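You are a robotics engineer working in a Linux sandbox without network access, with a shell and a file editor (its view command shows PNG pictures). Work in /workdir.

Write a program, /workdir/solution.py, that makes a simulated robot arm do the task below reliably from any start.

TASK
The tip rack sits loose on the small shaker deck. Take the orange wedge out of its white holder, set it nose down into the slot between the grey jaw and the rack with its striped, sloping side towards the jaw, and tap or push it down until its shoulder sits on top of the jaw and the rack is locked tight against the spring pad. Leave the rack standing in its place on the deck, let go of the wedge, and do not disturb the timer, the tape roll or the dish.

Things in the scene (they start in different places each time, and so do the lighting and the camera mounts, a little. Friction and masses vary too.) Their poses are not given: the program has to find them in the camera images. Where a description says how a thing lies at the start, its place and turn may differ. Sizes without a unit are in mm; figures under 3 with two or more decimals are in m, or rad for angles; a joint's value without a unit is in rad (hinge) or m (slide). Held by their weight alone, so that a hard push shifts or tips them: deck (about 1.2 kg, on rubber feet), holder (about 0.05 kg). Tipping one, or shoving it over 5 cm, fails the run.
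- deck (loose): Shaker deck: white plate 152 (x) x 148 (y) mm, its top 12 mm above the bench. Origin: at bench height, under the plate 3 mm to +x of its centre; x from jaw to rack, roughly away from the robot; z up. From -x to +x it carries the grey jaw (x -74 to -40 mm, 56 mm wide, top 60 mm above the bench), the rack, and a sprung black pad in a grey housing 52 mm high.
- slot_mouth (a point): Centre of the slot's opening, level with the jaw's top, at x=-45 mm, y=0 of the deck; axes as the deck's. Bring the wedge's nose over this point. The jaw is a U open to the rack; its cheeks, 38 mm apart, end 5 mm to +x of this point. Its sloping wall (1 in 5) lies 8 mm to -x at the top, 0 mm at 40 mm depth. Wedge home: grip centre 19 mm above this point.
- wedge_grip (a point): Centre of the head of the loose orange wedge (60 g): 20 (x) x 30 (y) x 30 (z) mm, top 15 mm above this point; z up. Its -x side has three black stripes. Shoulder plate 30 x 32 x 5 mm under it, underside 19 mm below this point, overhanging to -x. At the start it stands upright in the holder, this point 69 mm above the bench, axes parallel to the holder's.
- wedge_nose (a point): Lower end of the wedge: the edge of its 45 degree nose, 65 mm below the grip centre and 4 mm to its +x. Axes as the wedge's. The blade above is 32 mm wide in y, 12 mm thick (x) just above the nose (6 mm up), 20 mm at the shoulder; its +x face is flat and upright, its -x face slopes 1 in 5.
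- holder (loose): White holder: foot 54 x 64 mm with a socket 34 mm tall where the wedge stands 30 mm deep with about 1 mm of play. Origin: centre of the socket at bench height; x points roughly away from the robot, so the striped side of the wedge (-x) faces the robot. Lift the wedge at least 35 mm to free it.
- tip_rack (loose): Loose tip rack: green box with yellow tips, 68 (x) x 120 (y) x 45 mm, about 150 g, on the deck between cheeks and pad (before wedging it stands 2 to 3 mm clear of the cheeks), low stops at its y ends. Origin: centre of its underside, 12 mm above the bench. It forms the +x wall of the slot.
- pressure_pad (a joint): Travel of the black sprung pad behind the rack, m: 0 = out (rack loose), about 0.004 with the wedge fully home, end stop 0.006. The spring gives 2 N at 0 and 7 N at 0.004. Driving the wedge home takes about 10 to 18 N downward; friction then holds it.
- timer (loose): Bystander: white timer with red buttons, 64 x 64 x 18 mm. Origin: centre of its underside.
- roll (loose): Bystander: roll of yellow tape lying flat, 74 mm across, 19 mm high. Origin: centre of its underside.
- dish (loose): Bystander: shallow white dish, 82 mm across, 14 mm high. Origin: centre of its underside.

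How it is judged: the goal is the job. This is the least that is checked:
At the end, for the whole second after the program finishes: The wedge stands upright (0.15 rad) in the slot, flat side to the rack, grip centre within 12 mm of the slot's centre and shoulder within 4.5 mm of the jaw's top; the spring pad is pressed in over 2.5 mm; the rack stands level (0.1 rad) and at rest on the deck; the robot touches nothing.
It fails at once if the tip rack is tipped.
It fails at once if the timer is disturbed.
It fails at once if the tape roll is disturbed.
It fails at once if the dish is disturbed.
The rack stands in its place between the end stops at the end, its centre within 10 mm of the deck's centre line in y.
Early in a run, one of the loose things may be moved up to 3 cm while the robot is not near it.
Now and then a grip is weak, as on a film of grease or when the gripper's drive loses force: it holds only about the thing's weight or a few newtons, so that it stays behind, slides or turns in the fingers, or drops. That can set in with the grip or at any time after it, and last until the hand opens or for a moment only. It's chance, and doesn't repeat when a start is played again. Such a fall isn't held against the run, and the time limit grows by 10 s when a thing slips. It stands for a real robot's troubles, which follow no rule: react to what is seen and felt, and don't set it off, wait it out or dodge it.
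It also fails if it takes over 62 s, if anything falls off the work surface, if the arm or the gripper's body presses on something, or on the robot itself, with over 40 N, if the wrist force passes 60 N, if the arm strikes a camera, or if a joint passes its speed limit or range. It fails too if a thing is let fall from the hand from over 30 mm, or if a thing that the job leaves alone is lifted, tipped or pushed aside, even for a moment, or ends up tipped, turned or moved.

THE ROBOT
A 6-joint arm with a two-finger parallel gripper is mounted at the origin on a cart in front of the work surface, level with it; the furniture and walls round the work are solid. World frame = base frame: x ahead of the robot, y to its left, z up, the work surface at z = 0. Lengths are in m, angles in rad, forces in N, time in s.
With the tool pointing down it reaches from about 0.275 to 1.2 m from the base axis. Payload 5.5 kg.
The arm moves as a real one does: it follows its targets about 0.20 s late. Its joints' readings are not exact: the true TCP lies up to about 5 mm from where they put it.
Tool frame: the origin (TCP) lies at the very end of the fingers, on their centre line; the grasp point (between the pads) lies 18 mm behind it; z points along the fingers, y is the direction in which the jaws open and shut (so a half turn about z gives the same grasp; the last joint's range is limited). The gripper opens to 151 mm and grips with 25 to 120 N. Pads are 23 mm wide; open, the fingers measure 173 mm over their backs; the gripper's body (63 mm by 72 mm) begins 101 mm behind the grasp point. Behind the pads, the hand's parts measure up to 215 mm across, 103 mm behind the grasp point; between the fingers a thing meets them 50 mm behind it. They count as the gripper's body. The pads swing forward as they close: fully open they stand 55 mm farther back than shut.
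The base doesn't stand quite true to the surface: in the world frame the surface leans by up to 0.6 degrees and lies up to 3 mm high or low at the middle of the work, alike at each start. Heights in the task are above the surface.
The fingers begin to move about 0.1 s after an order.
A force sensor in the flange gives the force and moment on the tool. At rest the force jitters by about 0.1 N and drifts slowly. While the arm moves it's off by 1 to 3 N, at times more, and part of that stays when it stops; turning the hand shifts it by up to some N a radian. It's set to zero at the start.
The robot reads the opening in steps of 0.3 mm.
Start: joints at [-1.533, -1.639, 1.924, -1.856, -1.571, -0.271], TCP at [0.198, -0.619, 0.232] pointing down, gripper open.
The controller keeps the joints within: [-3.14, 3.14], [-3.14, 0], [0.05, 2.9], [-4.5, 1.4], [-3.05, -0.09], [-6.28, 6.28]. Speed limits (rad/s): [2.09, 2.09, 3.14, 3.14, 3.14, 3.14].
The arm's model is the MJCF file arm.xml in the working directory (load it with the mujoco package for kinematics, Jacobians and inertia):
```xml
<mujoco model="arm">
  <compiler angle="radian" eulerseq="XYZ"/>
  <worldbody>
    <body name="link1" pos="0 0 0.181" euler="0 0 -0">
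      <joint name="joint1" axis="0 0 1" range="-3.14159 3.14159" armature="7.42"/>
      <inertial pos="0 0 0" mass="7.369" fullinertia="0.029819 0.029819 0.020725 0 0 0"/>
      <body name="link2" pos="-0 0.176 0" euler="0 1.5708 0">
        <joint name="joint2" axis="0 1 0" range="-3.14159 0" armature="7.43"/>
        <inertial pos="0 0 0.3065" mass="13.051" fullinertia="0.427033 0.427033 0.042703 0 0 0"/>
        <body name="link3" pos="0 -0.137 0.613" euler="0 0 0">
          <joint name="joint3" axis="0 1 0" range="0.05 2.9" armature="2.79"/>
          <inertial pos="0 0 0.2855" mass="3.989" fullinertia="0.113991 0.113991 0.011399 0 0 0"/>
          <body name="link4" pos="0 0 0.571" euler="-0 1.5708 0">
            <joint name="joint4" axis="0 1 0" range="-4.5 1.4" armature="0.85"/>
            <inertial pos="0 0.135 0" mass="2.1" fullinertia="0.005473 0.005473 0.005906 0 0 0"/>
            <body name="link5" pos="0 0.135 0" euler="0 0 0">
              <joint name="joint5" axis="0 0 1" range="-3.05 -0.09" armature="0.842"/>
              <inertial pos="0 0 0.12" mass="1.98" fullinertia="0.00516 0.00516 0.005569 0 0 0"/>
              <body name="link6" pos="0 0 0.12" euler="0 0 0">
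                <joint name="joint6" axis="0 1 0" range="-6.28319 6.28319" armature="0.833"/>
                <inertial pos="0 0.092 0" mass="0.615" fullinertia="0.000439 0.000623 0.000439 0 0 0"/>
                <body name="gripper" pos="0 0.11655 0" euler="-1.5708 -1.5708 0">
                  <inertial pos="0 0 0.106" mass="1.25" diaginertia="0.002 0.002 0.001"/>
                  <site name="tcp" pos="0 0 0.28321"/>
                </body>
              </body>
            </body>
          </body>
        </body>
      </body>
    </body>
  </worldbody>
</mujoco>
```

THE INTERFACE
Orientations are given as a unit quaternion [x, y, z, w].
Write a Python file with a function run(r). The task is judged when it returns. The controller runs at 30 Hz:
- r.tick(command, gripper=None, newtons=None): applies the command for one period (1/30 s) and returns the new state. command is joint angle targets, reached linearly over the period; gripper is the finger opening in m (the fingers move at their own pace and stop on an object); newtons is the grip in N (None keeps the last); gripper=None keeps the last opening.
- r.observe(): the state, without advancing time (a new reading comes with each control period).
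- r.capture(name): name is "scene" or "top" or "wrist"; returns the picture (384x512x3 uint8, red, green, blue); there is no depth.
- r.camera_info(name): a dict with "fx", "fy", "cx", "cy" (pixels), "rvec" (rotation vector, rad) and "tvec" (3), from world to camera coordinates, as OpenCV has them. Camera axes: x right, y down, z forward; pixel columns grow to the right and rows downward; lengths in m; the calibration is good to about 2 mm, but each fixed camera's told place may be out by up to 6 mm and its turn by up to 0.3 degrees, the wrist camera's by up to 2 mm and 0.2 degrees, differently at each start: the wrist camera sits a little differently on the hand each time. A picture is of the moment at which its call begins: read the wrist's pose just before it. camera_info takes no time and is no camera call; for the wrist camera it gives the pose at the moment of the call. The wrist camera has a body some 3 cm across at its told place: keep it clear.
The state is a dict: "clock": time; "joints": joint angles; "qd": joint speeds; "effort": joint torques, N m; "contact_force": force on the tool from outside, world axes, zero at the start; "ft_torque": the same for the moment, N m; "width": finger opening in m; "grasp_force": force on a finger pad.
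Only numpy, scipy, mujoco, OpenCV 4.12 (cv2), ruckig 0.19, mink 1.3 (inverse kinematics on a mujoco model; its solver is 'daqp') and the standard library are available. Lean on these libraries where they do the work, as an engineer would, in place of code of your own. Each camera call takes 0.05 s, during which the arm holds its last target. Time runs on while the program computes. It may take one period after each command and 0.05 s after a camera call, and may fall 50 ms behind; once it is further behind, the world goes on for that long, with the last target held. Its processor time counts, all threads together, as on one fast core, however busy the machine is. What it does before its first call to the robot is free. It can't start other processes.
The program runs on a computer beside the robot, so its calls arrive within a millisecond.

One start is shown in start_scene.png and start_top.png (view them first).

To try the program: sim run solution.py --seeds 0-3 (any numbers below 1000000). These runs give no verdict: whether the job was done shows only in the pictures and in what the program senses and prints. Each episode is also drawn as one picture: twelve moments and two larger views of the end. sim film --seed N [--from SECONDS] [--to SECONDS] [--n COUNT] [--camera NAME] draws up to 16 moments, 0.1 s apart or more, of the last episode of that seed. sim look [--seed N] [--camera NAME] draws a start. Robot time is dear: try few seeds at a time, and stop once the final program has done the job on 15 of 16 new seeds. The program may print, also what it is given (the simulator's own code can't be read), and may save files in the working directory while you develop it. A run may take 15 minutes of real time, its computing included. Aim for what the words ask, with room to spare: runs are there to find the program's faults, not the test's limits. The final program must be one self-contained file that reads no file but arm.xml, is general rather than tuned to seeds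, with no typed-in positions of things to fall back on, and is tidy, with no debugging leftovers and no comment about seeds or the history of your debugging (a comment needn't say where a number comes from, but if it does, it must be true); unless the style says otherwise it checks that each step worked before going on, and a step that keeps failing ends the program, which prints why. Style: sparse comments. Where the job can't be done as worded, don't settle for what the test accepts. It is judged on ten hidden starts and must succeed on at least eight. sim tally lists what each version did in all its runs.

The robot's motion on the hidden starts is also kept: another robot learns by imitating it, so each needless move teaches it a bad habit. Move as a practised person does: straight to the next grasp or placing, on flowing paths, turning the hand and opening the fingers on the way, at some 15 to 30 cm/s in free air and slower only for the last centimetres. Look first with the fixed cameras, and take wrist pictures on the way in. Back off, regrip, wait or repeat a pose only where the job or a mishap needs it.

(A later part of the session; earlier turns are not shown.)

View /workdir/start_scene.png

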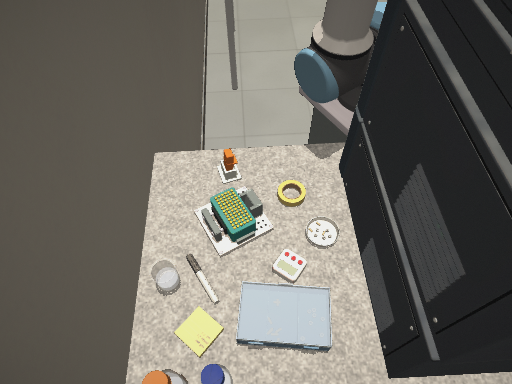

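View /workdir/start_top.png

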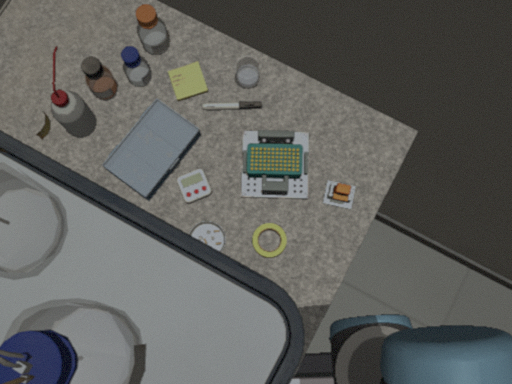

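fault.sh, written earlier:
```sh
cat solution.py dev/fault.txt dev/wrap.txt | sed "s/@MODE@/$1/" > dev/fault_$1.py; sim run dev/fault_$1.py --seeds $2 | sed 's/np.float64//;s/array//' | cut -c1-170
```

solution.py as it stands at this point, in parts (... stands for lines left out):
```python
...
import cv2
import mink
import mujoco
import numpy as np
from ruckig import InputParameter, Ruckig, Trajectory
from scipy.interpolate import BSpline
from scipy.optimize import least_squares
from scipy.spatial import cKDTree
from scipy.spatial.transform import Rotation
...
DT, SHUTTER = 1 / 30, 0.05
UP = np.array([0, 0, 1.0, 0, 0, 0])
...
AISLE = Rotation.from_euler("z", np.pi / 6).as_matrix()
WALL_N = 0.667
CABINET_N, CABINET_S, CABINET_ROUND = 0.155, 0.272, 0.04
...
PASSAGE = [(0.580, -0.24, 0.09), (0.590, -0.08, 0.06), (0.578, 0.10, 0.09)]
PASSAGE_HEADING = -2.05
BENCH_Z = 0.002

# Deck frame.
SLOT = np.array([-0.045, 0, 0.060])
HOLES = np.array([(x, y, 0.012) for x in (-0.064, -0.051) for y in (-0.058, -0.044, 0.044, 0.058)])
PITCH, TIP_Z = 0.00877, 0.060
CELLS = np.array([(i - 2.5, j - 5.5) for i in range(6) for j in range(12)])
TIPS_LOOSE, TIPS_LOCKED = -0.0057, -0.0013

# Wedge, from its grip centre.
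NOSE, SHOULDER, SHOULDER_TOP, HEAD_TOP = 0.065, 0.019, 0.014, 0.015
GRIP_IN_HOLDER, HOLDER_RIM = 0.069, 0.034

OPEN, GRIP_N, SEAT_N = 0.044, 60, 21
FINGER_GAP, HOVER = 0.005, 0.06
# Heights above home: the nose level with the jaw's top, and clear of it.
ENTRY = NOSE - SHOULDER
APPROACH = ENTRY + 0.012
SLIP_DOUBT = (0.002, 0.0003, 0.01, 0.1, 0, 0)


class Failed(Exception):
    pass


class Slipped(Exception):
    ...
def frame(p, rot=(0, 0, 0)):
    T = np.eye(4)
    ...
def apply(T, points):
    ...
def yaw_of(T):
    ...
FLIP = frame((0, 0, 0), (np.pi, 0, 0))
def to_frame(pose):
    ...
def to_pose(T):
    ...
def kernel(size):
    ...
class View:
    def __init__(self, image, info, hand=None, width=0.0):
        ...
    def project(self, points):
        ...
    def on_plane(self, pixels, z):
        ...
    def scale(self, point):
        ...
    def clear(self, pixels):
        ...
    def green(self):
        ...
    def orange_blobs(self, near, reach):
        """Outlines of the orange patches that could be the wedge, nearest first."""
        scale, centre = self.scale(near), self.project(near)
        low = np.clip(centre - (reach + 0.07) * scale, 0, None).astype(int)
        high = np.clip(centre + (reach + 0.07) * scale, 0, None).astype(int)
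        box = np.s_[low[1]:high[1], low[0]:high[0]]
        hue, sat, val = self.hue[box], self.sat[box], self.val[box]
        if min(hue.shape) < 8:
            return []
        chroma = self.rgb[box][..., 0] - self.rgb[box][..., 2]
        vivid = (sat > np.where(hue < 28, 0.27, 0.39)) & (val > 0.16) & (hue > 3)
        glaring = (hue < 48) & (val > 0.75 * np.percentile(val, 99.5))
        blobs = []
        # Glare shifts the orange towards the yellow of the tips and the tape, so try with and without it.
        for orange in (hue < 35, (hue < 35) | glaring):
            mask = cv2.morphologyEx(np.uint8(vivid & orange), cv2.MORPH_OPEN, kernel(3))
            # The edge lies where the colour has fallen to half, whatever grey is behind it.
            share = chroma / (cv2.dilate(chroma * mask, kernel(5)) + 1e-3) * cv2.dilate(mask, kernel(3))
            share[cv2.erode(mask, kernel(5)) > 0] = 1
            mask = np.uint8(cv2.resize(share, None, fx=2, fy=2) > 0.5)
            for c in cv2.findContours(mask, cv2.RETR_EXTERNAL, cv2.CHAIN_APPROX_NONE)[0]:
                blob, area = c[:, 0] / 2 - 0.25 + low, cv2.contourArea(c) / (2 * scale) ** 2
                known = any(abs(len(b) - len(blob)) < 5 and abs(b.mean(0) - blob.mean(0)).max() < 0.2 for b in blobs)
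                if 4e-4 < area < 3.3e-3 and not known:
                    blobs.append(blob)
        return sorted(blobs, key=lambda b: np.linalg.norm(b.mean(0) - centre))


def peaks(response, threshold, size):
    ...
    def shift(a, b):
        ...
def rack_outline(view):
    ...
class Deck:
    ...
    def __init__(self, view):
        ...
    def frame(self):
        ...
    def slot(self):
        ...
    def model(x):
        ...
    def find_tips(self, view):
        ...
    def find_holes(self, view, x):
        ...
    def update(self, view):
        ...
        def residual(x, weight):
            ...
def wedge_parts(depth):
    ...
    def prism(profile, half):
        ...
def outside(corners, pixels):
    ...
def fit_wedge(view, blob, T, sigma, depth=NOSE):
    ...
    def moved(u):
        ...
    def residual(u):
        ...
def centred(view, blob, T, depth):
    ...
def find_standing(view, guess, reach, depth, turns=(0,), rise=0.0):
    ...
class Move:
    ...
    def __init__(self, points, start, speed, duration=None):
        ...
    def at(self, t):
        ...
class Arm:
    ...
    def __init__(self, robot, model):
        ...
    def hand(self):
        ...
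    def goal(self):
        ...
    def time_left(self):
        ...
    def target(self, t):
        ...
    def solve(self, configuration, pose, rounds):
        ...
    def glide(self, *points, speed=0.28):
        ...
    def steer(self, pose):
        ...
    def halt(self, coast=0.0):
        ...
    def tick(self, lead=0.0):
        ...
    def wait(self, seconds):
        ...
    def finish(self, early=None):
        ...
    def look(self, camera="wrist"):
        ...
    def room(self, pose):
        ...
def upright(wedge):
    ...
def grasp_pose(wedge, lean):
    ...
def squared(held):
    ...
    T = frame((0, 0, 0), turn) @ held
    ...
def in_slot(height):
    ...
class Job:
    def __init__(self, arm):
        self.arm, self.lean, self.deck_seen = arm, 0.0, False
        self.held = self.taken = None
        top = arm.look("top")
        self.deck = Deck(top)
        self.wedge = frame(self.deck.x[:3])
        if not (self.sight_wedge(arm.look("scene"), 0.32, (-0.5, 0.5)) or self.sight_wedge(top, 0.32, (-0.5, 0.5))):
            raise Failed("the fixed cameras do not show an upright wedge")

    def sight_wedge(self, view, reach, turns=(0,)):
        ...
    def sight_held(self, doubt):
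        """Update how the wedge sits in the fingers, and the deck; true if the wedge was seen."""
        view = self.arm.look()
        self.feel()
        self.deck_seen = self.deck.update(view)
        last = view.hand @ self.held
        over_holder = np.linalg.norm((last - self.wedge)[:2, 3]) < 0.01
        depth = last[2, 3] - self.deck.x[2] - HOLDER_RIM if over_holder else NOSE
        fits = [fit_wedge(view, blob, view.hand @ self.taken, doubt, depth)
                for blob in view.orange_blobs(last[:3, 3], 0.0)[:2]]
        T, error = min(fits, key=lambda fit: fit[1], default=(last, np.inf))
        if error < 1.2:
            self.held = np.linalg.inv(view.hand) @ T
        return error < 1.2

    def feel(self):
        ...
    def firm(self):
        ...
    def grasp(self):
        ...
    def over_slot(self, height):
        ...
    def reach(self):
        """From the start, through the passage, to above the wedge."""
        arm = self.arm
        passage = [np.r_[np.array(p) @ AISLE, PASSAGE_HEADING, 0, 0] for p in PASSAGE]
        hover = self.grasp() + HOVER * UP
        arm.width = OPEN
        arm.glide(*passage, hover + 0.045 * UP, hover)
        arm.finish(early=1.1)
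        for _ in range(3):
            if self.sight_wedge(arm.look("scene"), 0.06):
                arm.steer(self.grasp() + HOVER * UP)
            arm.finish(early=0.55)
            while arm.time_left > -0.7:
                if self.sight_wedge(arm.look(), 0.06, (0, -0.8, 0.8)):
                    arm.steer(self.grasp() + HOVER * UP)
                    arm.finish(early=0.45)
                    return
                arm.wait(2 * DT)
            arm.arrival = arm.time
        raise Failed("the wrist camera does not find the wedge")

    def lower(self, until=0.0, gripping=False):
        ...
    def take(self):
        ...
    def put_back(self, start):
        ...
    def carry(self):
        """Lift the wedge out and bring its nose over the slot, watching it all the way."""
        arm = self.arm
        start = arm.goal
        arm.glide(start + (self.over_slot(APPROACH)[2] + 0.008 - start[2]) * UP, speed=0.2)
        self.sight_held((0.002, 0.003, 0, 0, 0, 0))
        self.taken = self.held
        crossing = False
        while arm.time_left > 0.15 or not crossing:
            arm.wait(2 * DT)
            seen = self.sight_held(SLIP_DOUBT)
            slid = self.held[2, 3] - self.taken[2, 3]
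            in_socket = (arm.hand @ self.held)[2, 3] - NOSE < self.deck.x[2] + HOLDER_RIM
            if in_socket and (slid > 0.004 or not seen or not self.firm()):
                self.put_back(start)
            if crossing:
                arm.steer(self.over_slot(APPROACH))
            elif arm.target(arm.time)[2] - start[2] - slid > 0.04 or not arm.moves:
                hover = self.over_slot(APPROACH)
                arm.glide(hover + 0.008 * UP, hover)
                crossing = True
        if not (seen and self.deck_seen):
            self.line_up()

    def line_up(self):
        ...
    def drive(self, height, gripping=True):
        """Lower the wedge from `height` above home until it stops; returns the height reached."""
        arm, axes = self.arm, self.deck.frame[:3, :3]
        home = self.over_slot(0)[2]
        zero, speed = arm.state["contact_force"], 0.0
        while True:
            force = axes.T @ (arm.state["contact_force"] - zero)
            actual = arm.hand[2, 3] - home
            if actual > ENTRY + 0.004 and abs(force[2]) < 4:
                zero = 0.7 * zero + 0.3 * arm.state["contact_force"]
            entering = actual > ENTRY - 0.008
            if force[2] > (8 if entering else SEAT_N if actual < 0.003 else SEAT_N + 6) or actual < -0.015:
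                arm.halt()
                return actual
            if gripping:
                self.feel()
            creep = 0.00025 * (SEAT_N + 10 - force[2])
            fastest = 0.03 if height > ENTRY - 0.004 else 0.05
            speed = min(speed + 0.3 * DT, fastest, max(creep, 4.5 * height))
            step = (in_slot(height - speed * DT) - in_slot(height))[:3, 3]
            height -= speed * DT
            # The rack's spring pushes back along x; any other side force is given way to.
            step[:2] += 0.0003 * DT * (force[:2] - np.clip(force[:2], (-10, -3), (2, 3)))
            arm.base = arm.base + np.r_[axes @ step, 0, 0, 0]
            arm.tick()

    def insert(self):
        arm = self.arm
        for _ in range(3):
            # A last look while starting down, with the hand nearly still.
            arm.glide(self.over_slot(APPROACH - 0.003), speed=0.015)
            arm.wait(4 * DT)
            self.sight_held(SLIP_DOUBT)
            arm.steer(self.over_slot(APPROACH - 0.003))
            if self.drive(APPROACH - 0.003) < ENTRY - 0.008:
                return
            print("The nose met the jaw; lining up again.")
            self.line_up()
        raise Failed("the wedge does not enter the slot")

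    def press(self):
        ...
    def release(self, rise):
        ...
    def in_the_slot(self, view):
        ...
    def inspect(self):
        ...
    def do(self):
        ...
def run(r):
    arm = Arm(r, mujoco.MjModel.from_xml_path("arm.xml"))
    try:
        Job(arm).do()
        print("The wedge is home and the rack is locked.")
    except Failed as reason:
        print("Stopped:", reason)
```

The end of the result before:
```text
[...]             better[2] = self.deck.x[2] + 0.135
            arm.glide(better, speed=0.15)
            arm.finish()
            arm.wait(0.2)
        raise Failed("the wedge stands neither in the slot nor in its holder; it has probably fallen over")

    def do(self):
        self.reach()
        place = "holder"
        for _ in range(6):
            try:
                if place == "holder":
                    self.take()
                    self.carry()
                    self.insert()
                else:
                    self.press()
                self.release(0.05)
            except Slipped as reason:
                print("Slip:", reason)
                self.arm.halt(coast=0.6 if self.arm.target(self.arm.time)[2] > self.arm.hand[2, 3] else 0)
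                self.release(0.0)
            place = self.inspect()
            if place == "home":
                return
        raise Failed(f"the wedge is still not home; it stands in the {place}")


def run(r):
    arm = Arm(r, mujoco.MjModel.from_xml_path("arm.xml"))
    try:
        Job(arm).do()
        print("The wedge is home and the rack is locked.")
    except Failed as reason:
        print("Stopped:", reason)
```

```bash
cd /workdir; python - <<'E'
s=open('solution.py').read()
def rep(a,b):
    global s
    assert s.count(a)==1,a
    s=s.replace(a,b)
rep("depth = last[2, 3] - self.deck.x[2] - HOLDER_RIM if over_holder else NOSE","depth = last[2, 3] - self.deck.x[2] - (HOLDER_RIM if over_holder else SLOT[2])")
rep("slid > 0.004 or not seen or not self.firm()","slid > 0.004 or not self.firm()")
a=s.index('        zero, speed = arm.state["contact_force"], 0.0');b=s.index('    def insert(')
s=s[:a]+'''        zero, speed = arm.state["contact_force"], 0.0
        seat_in_hand, looked = self.held[2, 3], arm.time
        while True:
            force = axes.T @ (arm.state["contact_force"] - zero)
            actual = arm.hand[2, 3] - home
            if actual > ENTRY + 0.004 and abs(force[2]) < 4:
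                zero = 0.7 * zero + 0.3 * arm.state["contact_force"]
            limit = 8 if actual > ENTERED else SEAT_N + 6 if actual > 0.003 else SEAT_N
            if force[2] > limit or actual < -0.015:
                arm.halt()
                return actual
            period, slid = DT, 0.0
            if gripping:
                self.feel()
                # Until the rack bears on it, the wedge can slide down in the fingers and land early.
                if 0.02 < actual < ENTRY and arm.time - looked > 0.15:
                    period, looked = DT + SHUTTER, arm.time
                    if self.sight_held(SLIP_DOUBT) and self.held[2, 3] - seat_in_hand > 0.003:
                        slid, seat_in_hand = self.held[2, 3] - seat_in_hand, self.held[2, 3]
            creep = 0.00025 * (SEAT_N + 10 - force[2])
            fastest = 0.03 if height > ENTRY - 0.004 else 0.05
            speed = min(speed + 0.3 * DT, fastest, max(creep, 4.5 * (height - slid)))
            drop = speed * period + slid
            step = (in_slot(height - drop) - in_slot(height))[:3, 3] + (0, 0, slid)
            height, home = height - drop, home + slid
            # The rack's spring pushes back along x; any other side force is given way to.
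            step[:2] += 0.0003 * DT * (force[:2] - np.clip(force[:2], (-10, -3), (2, 3)))
            arm.base = arm.base + np.r_[axes @ step, 0, 0, 0]
            arm.tick()

'''+s[b:]
rep("if self.drive(APPROACH - 0.003) < ENTRY - 0.008:","if self.drive(APPROACH - 0.003) < ENTERED:")
rep('''# Heights above home: the nose level with the jaw's top, and clear of it.
ENTRY = NOSE - SHOULDER
APPROACH = ENTRY + 0.012
''','''# Heights above home: the nose level with the jaw's top, clear above it, and safely inside.
ENTRY = NOSE - SHOULDER
APPROACH, ENTERED = ENTRY + 0.012, ENTRY - 0.008
''')
rep("TIPS_LOOSE, TIPS_LOCKED = -0.0057, -0.0013","TIPS_LOOSE, TIPS_LOCKED = -0.0057, -0.0013  # x of the middle of the grid")
rep('''        hover = self.grasp() + HOVER * UP
''','''        hover = self.grasp() + HOVER * UP
        if arm.room(hover) < -0.01:
            raise Failed("the holder stands too close to the cabinet or the wall for the wrist")
''')
rep('''                known = any(abs(len(b) - len(blob)) < 5 and abs(b.mean(0) - blob.mean(0)).max() < 0.2 for b in blobs)
''','''                known = any(abs(len(b) - len(blob)) < 5 and abs(b.mean(0) - blob.mean(0)).max() < 0.2
                            for b in blobs)
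''')
rep('''        if not (self.sight_wedge(arm.look("scene"), 0.32, (-0.5, 0.5)) or self.sight_wedge(top, 0.32, (-0.5, 0.5))):
''','''        if not any(self.sight_wedge(view, 0.32, (-0.5, 0.5)) for view in (arm.look("scene"), top)):
''')
rep('''        Job(arm).do()
        print("The wedge is home and the rack is locked.")
''','''        job = Job(arm)
        job.do()
        print(f"The wedge is home; the rack stands {(job.deck.x[4] - TIPS_LOOSE) * 1000:.1f} mm "
              f"past its usual loose place, {job.deck.x[5] * 1000:+.1f} mm off the centre line.")
''')
open('solution.py','w').write(s)
f=open('dev/fault.txt').read()
f=f.replace("(MODE=='slide' and up>.06 and d<.09)","(MODE=='slide' and d<.012 and h<.050)").replace("'slide':.02","'slide':.01")
f+='''
_sh=Job.sight_held
def _s(s,d):
    ok=_sh(s,d);print('  held',round(s.arm.clock,2),ok,(s.held[:3,3]*1000).round(1),round(s.arm.hand[2,3]*1000),round(s.arm.state['grasp_force']));return ok
Job.sight_held=_s
'''
open('dev/fault.txt','w').write(f)
E
bash dev/fault.sh slide 25;  bash dev/fault.sh none 24
```

```text
seed 25: ran (11.1 s)
  peaks (forces smoothed over 0.04 s; joint_speed as a share of its limit): {'wrist_N': 26.46, 'joint_speed': 0.34}
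  printed:
      held 4.78 True [-0.  -0.6 -8.5] 64 60
      held 4.93 True [-0.  -0.5 -8. ] 64 60
      held 5.08 True [-0.  -0.5 -8. ] 69 60
      held 5.23 True [-0.1 -0.6 -7.9] 85 60
      held 5.38 True [-0.1 -0.5 -8. ] 107 60
      held 5.53 True [-0.1 -0.3 -7.9] 127 60
      held 5.68 True [-0.1 -0.5 -7.8] 137 60
      held 5.83 True [-0.1 -0.4 -8.2] 139 8
      held 5.98 True [-0.1 -0.6 -2.1] 139 66
      held 6.13 True [-0.1 -0.4 -1.7] 137 66
      held 6.28 True [-0.1 -0.7 -2.2] 136 66
      held 6.5 True [-0.1 -0.5 -2. ] 137 66
    FAULT 6.95
      held 7.08 True [-0.1 -0.5 -2.6] 126 11
      held 7.27 True [-0.1 -0.5 -2. ] 119 62
      held 7.45 True [-0.1 -0.4 -2.7] 111 7
      held 7.63 True [-0.1 -0.2 -2.5] 102 7
    The wedge is home; the rack stands 4.5 mm past its usual loose place, -1.1 mm off the centre line.
    log 225783
seed 25 drawn, picture: /workdir/pics/film_43_25.png
1 run
seed 24: ran (11.33 s)
  peaks (forces smoothed over 0.04 s; joint_speed as a share of its limit): {'wrist_N': 28.47, 'joint_speed': 0.34}
  printed:
      held 5.2 True [-0.  -0.5 -6.4] 64 60
      held 5.35 True [-0.1 -0.7 -6.5] 64 60
      held 5.5 True [-0.1 -0.7 -6.5] 69 60
      held 5.65 True [ 0.1 -0.6 -5.6] 85 60
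      held 5.8 True [ 0.  -0.5 -5.7] 107 60
      held 5.95 True [-0.3 -0.5 -7.8] 127 60
      held 6.1 True [ 0.  -0.5 -5.8] 137 60
      held 6.25 True [ 0.1 -0.5 -5.6] 139 60
      held 6.4 True [ 0.1 -0.7 -5.2] 138 60
      held 6.55 True [ 0.1 -0.8 -5. ] 136 60
      held 6.77 True [ 0.1 -0.7 -5.1] 133 60
      held 7.35 True [ 0.2 -0.7 -5.1] 121 60
      held 7.5 True [ 0.1 -0.7 -5.3] 116 60
      held 7.65 True [ 0.1 -0.6 -5.5] 110 60
      held 7.83 True [ 0.1 -0.5 -5.4] 101 60
    The wedge is home; the rack stands 4.3 mm past its usual loose place, -0.0 mm off the centre line.
    log 215109
seed 24 drawn, picture: /workdir/pics/film_44_24.png
1 run
```

```bash
cd /workdir; python -m pyflakes solution.py 2>/dev/null; sim run solution.py --seeds 100-107
```

```text
seed 100: ran (11.47 s)
  peaks (forces smoothed over 0.04 s; joint_speed as a share of its limit): {'wrist_N': 29.19, 'joint_speed': 0.34}
  printed:
    The wedge is home; the rack stands 4.4 mm past its usual loose place, +0.3 mm off the centre line.
seed 101: ran (11.12 s)
  peaks (forces smoothed over 0.04 s; joint_speed as a share of its limit): {'wrist_N': 27.86, 'joint_speed': 0.34}
  printed:
    The wedge is home; the rack stands 4.4 mm past its usual loose place, +1.4 mm off the centre line.
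seed 102: ran (11.2 s)
  peaks (forces smoothed over 0.04 s; joint_speed as a share of its limit): {'wrist_N': 29.58, 'joint_speed': 0.34}
  printed:
    The wedge is home; the rack stands 4.4 mm past its usual loose place, -0.3 mm off the centre line.
seed 103: ran (11.07 s)
  peaks (forces smoothed over 0.04 s; joint_speed as a share of its limit): {'wrist_N': 26.55, 'joint_speed': 0.34}
  printed:
    The wedge is home; the rack stands 4.3 mm past its usual loose place, -1.8 mm off the centre line.
seed 104: ran (11.13 s)
  peaks (forces smoothed over 0.04 s; joint_speed as a share of its limit): {'wrist_N': 27.54, 'joint_speed': 0.34}
  printed:
    The wedge is home; the rack stands 4.6 mm past its usual loose place, +0.8 mm off the centre line.
seed 105: ran (11.15 s)
  peaks (forces smoothed over 0.04 s; joint_speed as a share of its limit): {'wrist_N': 29.1, 'joint_speed': 0.34}
  printed:
    The wedge is home; the rack stands 4.3 mm past its usual loose place, -1.2 mm off the centre line.
seed 106: ran (11.25 s)
  peaks (forces smoothed over 0.04 s; joint_speed as a share of its limit): {'wrist_N': 29.27, 'joint_speed': 0.34}
  printed:
    The wedge is home; the rack stands 4.4 mm past its usual loose place, -1.6 mm off the centre line.
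seed 107: ran (11.3 s)
  peaks (forces smoothed over 0.04 s; joint_speed as a share of its limit): {'wrist_N': 30.07, 'joint_speed': 0.34}
  printed:
    The wedge is home; the rack stands 4.4 mm past its usual loose place, -1.9 mm off the centre line.
seed 100 drawn, picture: /workdir/pics/film_52_100.png
seed 101 drawn, picture: /workdir/pics/film_52_101.png
seed 102 drawn, picture: /workdir/pics/film_52_102.png
seed 103 drawn, picture: /workdir/pics/film_52_103.png
seed 104 drawn, picture: /workdir/pics/film_52_104.png
seed 105 drawn, picture: /workdir/pics/film_52_105.png
seed 106 drawn, picture: /workdir/pics/film_52_106.png
seed 107 drawn, picture: /workdir/pics/film_52_107.png
8 run
```

```bash
cd /workdir; sim run solution.py --seeds 108-115 | grep -v -e drawn -e printed; cat > dev/ends.py <<'E'
import cv2,glob,numpy as np
L=[]
for s in range(100,116):
    im=cv2.imread(sorted(glob.glob(f'pics/film_*_{s}.png'))[-1]);t=cv2.resize(im[730:990,140:440],None,fx=1.6,fy=1.6,interpolation=cv2.INTER_CUBIC);cv2.putText(t,str(s),(5,20),0,.7,(0,255,255),2);L.append(t)
cv2.imwrite('dev/a.png',np.vstack([np.hstack(L[i:i+4]) for i in range(0,16,4)]))
L=[]
for s in range(100,116):
    im=cv2.imread(sorted(glob.glob(f'pics/film_*_{s}.png'))[-1]);L.append(cv2.resize(np.hstack([im[65:185,70:220],im[515:635,970:1120]]),None,fx=1.6,fy=1.6,interpolation=cv2.INTER_CUBIC))
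cv2.imwrite('dev/b.png',np.vstack([np.hstack(L[i:i+4]) for i in range(0,16,4)]))
E
python dev/ends.py
```

View /workdir/dev/a.png

View /workdir/dev/b.png

```text
seed 108: ran (11.13 s)
  peaks (forces smoothed over 0.04 s; joint_speed as a share of its limit): {'wrist_N': 32.21, 'joint_speed': 0.34}
    The wedge is home; the rack stands 4.4 mm past its usual loose place, -1.9 mm off the centre line.
seed 109: ran (11.05 s)
  peaks (forces smoothed over 0.04 s; joint_speed as a share of its limit): {'wrist_N': 28.29, 'joint_speed': 0.34}
    The wedge is home; the rack stands 4.4 mm past its usual loose place, -1.4 mm off the centre line.
seed 110: ran (11.08 s)
  peaks (forces smoothed over 0.04 s; joint_speed as a share of its limit): {'wrist_N': 29.3, 'joint_speed': 0.34}
    The wedge is home; the rack stands 4.3 mm past its usual loose place, +1.4 mm off the centre line.
seed 111: ran (15.3 s)
  peaks (forces smoothed over 0.04 s; joint_speed as a share of its limit): {'wrist_N': 27.5, 'joint_speed': 0.34}
    Slip: the grip gave way while the wedge was still in its holder
    The wedge is home; the rack stands 4.5 mm past its usual loose place, -1.8 mm off the centre line.
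seed 112: ran (11.12 s)
  peaks (forces smoothed over 0.04 s; joint_speed as a share of its limit): {'wrist_N': 27.82, 'joint_speed': 0.46}
    The wedge is home; the rack stands 4.2 mm past its usual loose place, -0.3 mm off the centre line.
seed 113: ran (11.18 s)
  peaks (forces smoothed over 0.04 s; joint_speed as a share of its limit): {'wrist_N': 28.22, 'joint_speed': 0.34}
    The wedge is home; the rack stands 4.6 mm past its usual loose place, +1.8 mm off the centre line.
seed 114: ran (11.17 s, 0.05 s of it while the program computed)
  peaks (forces smoothed over 0.04 s; joint_speed as a share of its limit): {'wrist_N': 30.43, 'joint_speed': 0.34}
    The wedge is home; the rack stands 4.3 mm past its usual loose place, +0.3 mm off the centre line.
seed 115: ran (10.9 s)
  peaks (forces smoothed over 0.04 s; joint_speed as a share of its limit): {'wrist_N': 30.5, 'joint_speed': 0.34}
    The wedge is home; the rack stands 4.5 mm past its usual loose place, -1.6 mm off the centre line.
8 run
```

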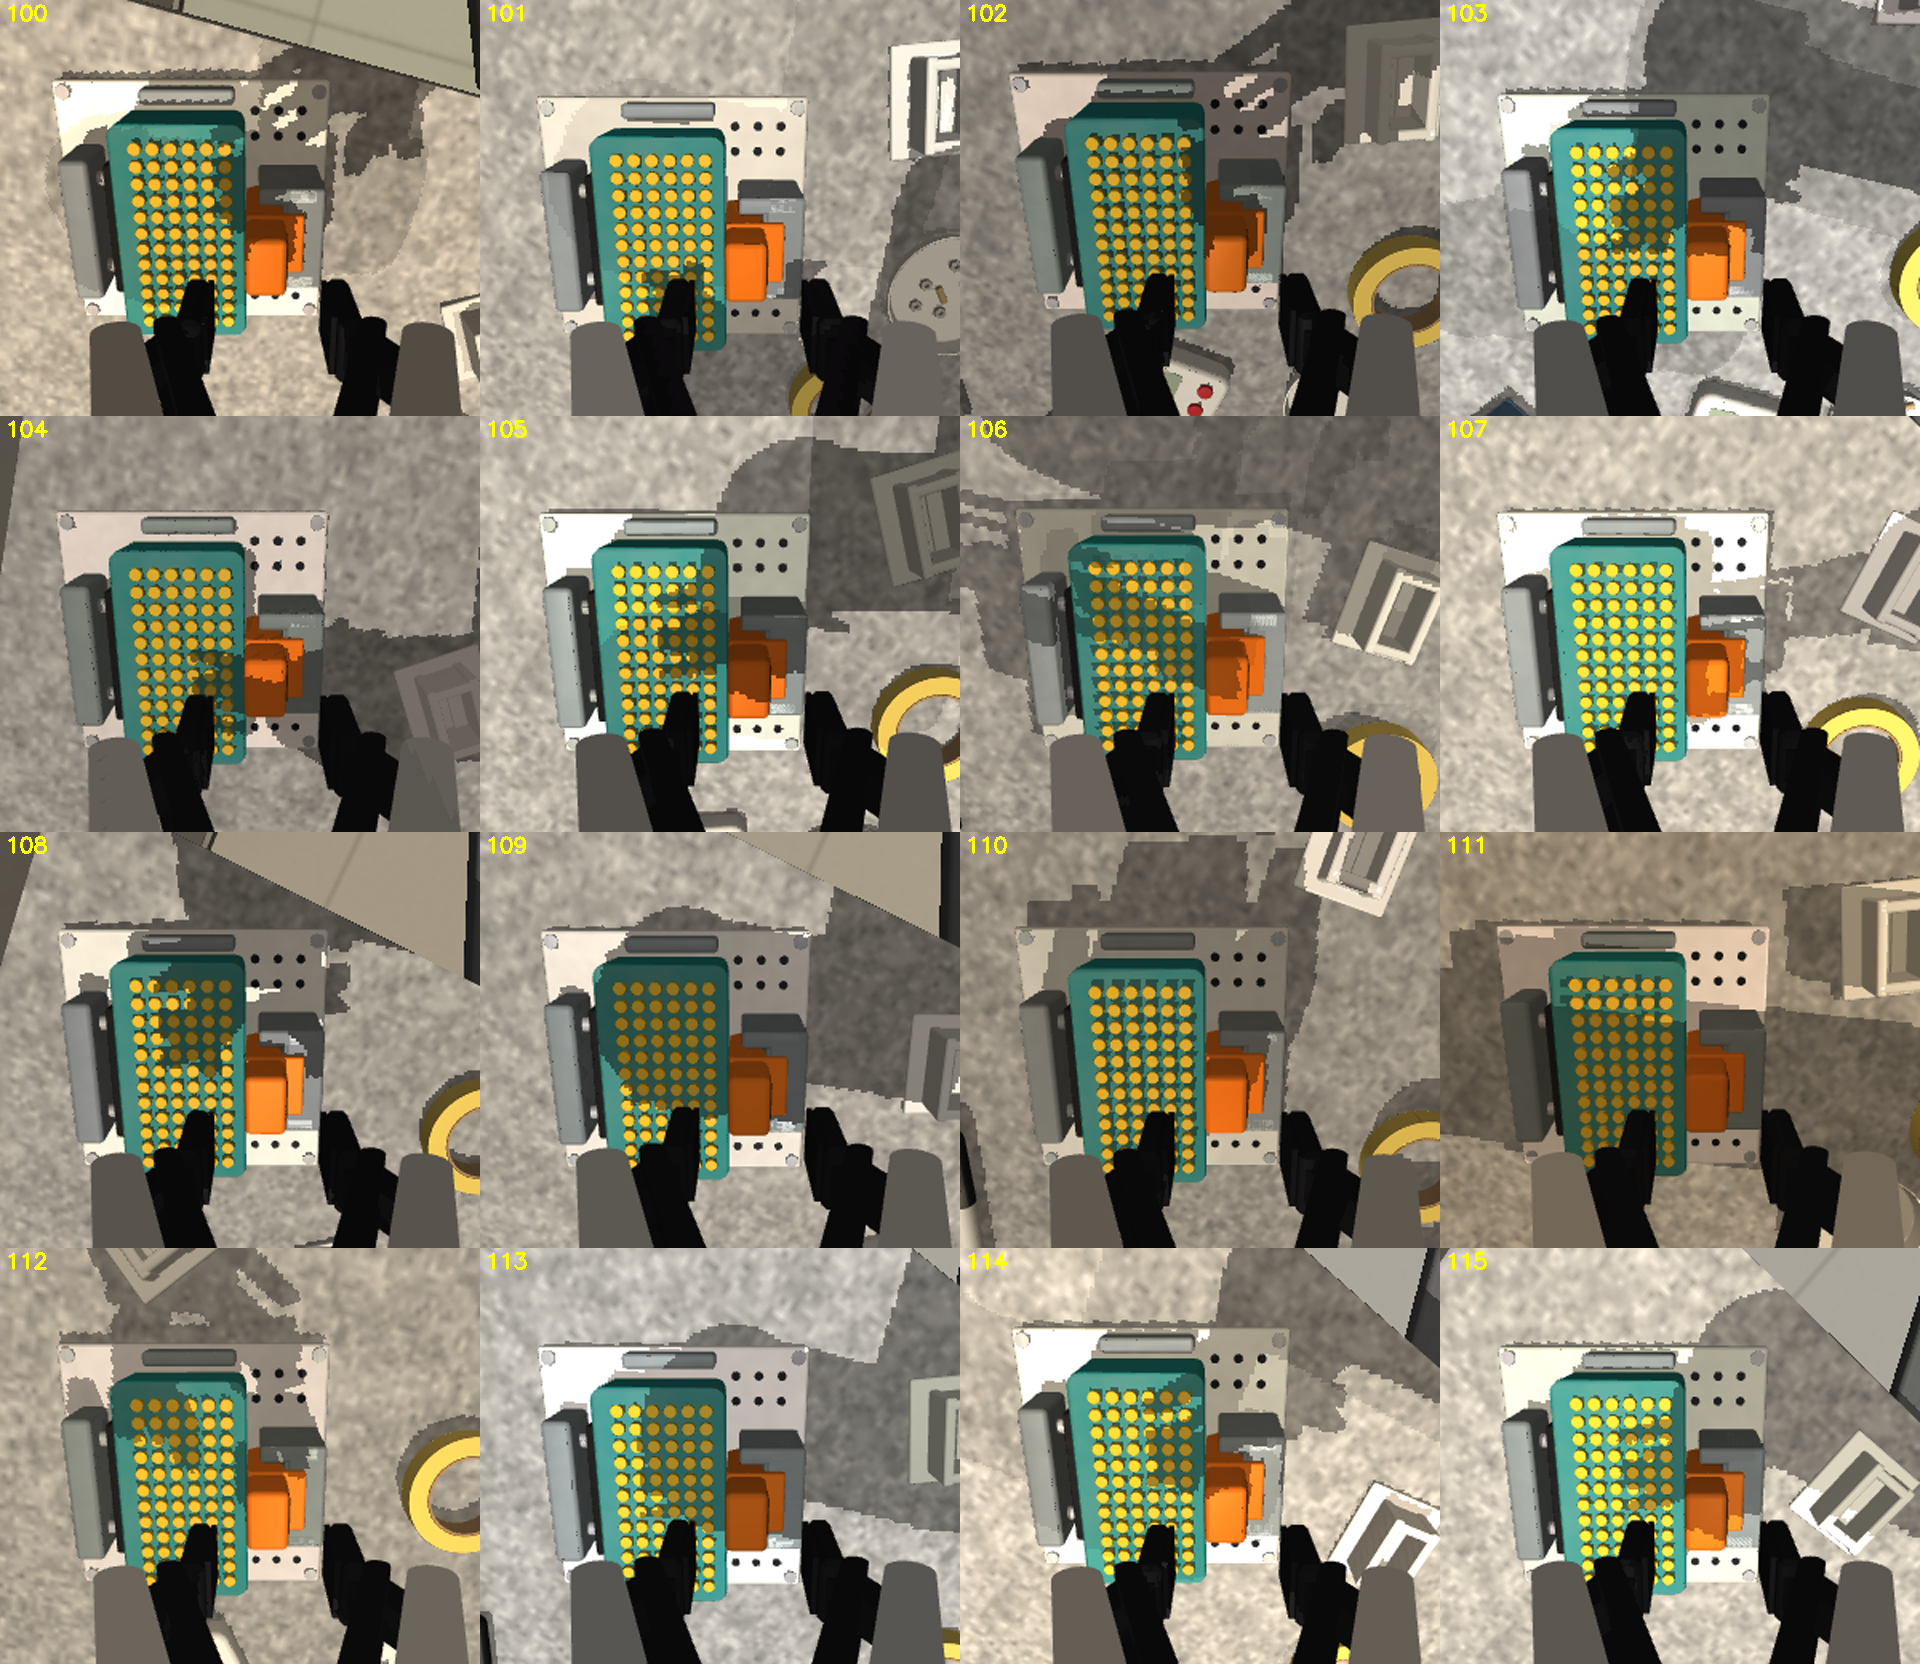

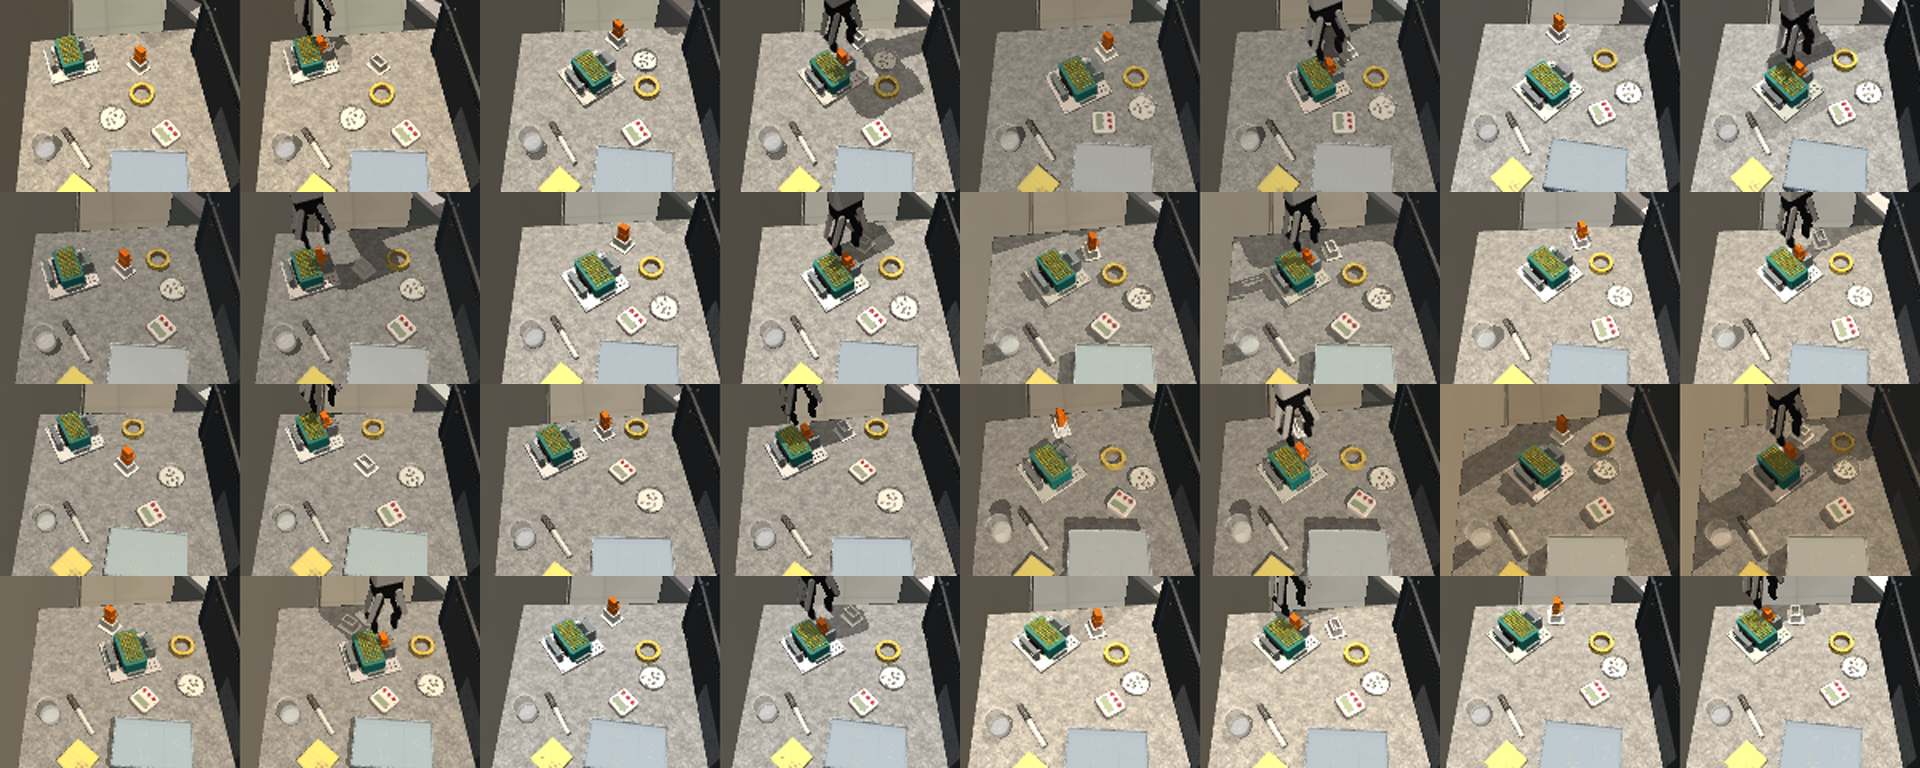

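```bash
cd /workdir && python -m py_compile solution.py && wc -l solution.py && grep -n -i -E "seed|debug|imwrite|open\(" solution.py; sim tally | tail -40
```

```text
758 solution.py
versions 1-7: 26 runs
version 8, dev/logged.py: 8 runs, on seeds 11-18; peak wrist force 29 N, highest fall 0 mm, largest shift of a thing to be left alone 1 mm
version 9, dev/fault_behind.py: 1 runs, on seeds 20; peak wrist force 60 N, highest fall 3 mm, largest shift of a thing to be left alone 25 mm
version 10, dev/fault_socket.py: 1 runs, on seeds 21; peak wrist force 26 N, highest fall 17 mm, largest shift of a thing to be left alone 0 mm
version 11, dev/fault_slot.py: 1 runs, on seeds 22; peak wrist force 28 N, highest fall 3 mm, largest shift of a thing to be left alone 8 mm
version 12, dev/fault_blocked.py: 1 runs, on seeds 23; peak wrist force 27 N, highest fall 0 mm, largest shift of a thing to be left alone 1 mm
version 13, dev/fault_behind.py: 1 runs, on seeds 20; peak wrist force 26 N, highest fall 3 mm, largest shift of a thing to be left alone 1 mm
version 14, dev/fault_slot.py: 1 runs, on seeds 22; peak wrist force 23 N, highest fall 6 mm, largest shift of a thing to be left alone 0 mm
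version 15, dev/fault_short.py: 1 runs, on seeds 24; peak wrist force 23 N, highest fall 0 mm, largest shift of a thing to be left alone 1 mm
version 16, dev/fault_slide.py: 1 runs, on seeds 25; peak wrist force 9 N, highest fall 54 mm, largest shift of a thing to be left alone 0 mm
version 17, dev/fault_slide.py: 1 runs, on seeds 25; peak wrist force 26 N, highest fall 0 mm, largest shift of a thing to be left alone 0 mm
version 18, dev/fault_none.py: 1 runs, on seeds 24; peak wrist force 28 N, highest fall 0 mm, largest shift of a thing to be left alone 0 mm
version 19, solution.py as it stands: 16 runs, on seeds 100-115; peak wrist force 32 N, highest fall 0 mm, largest shift of a thing to be left alone 4 mm
```

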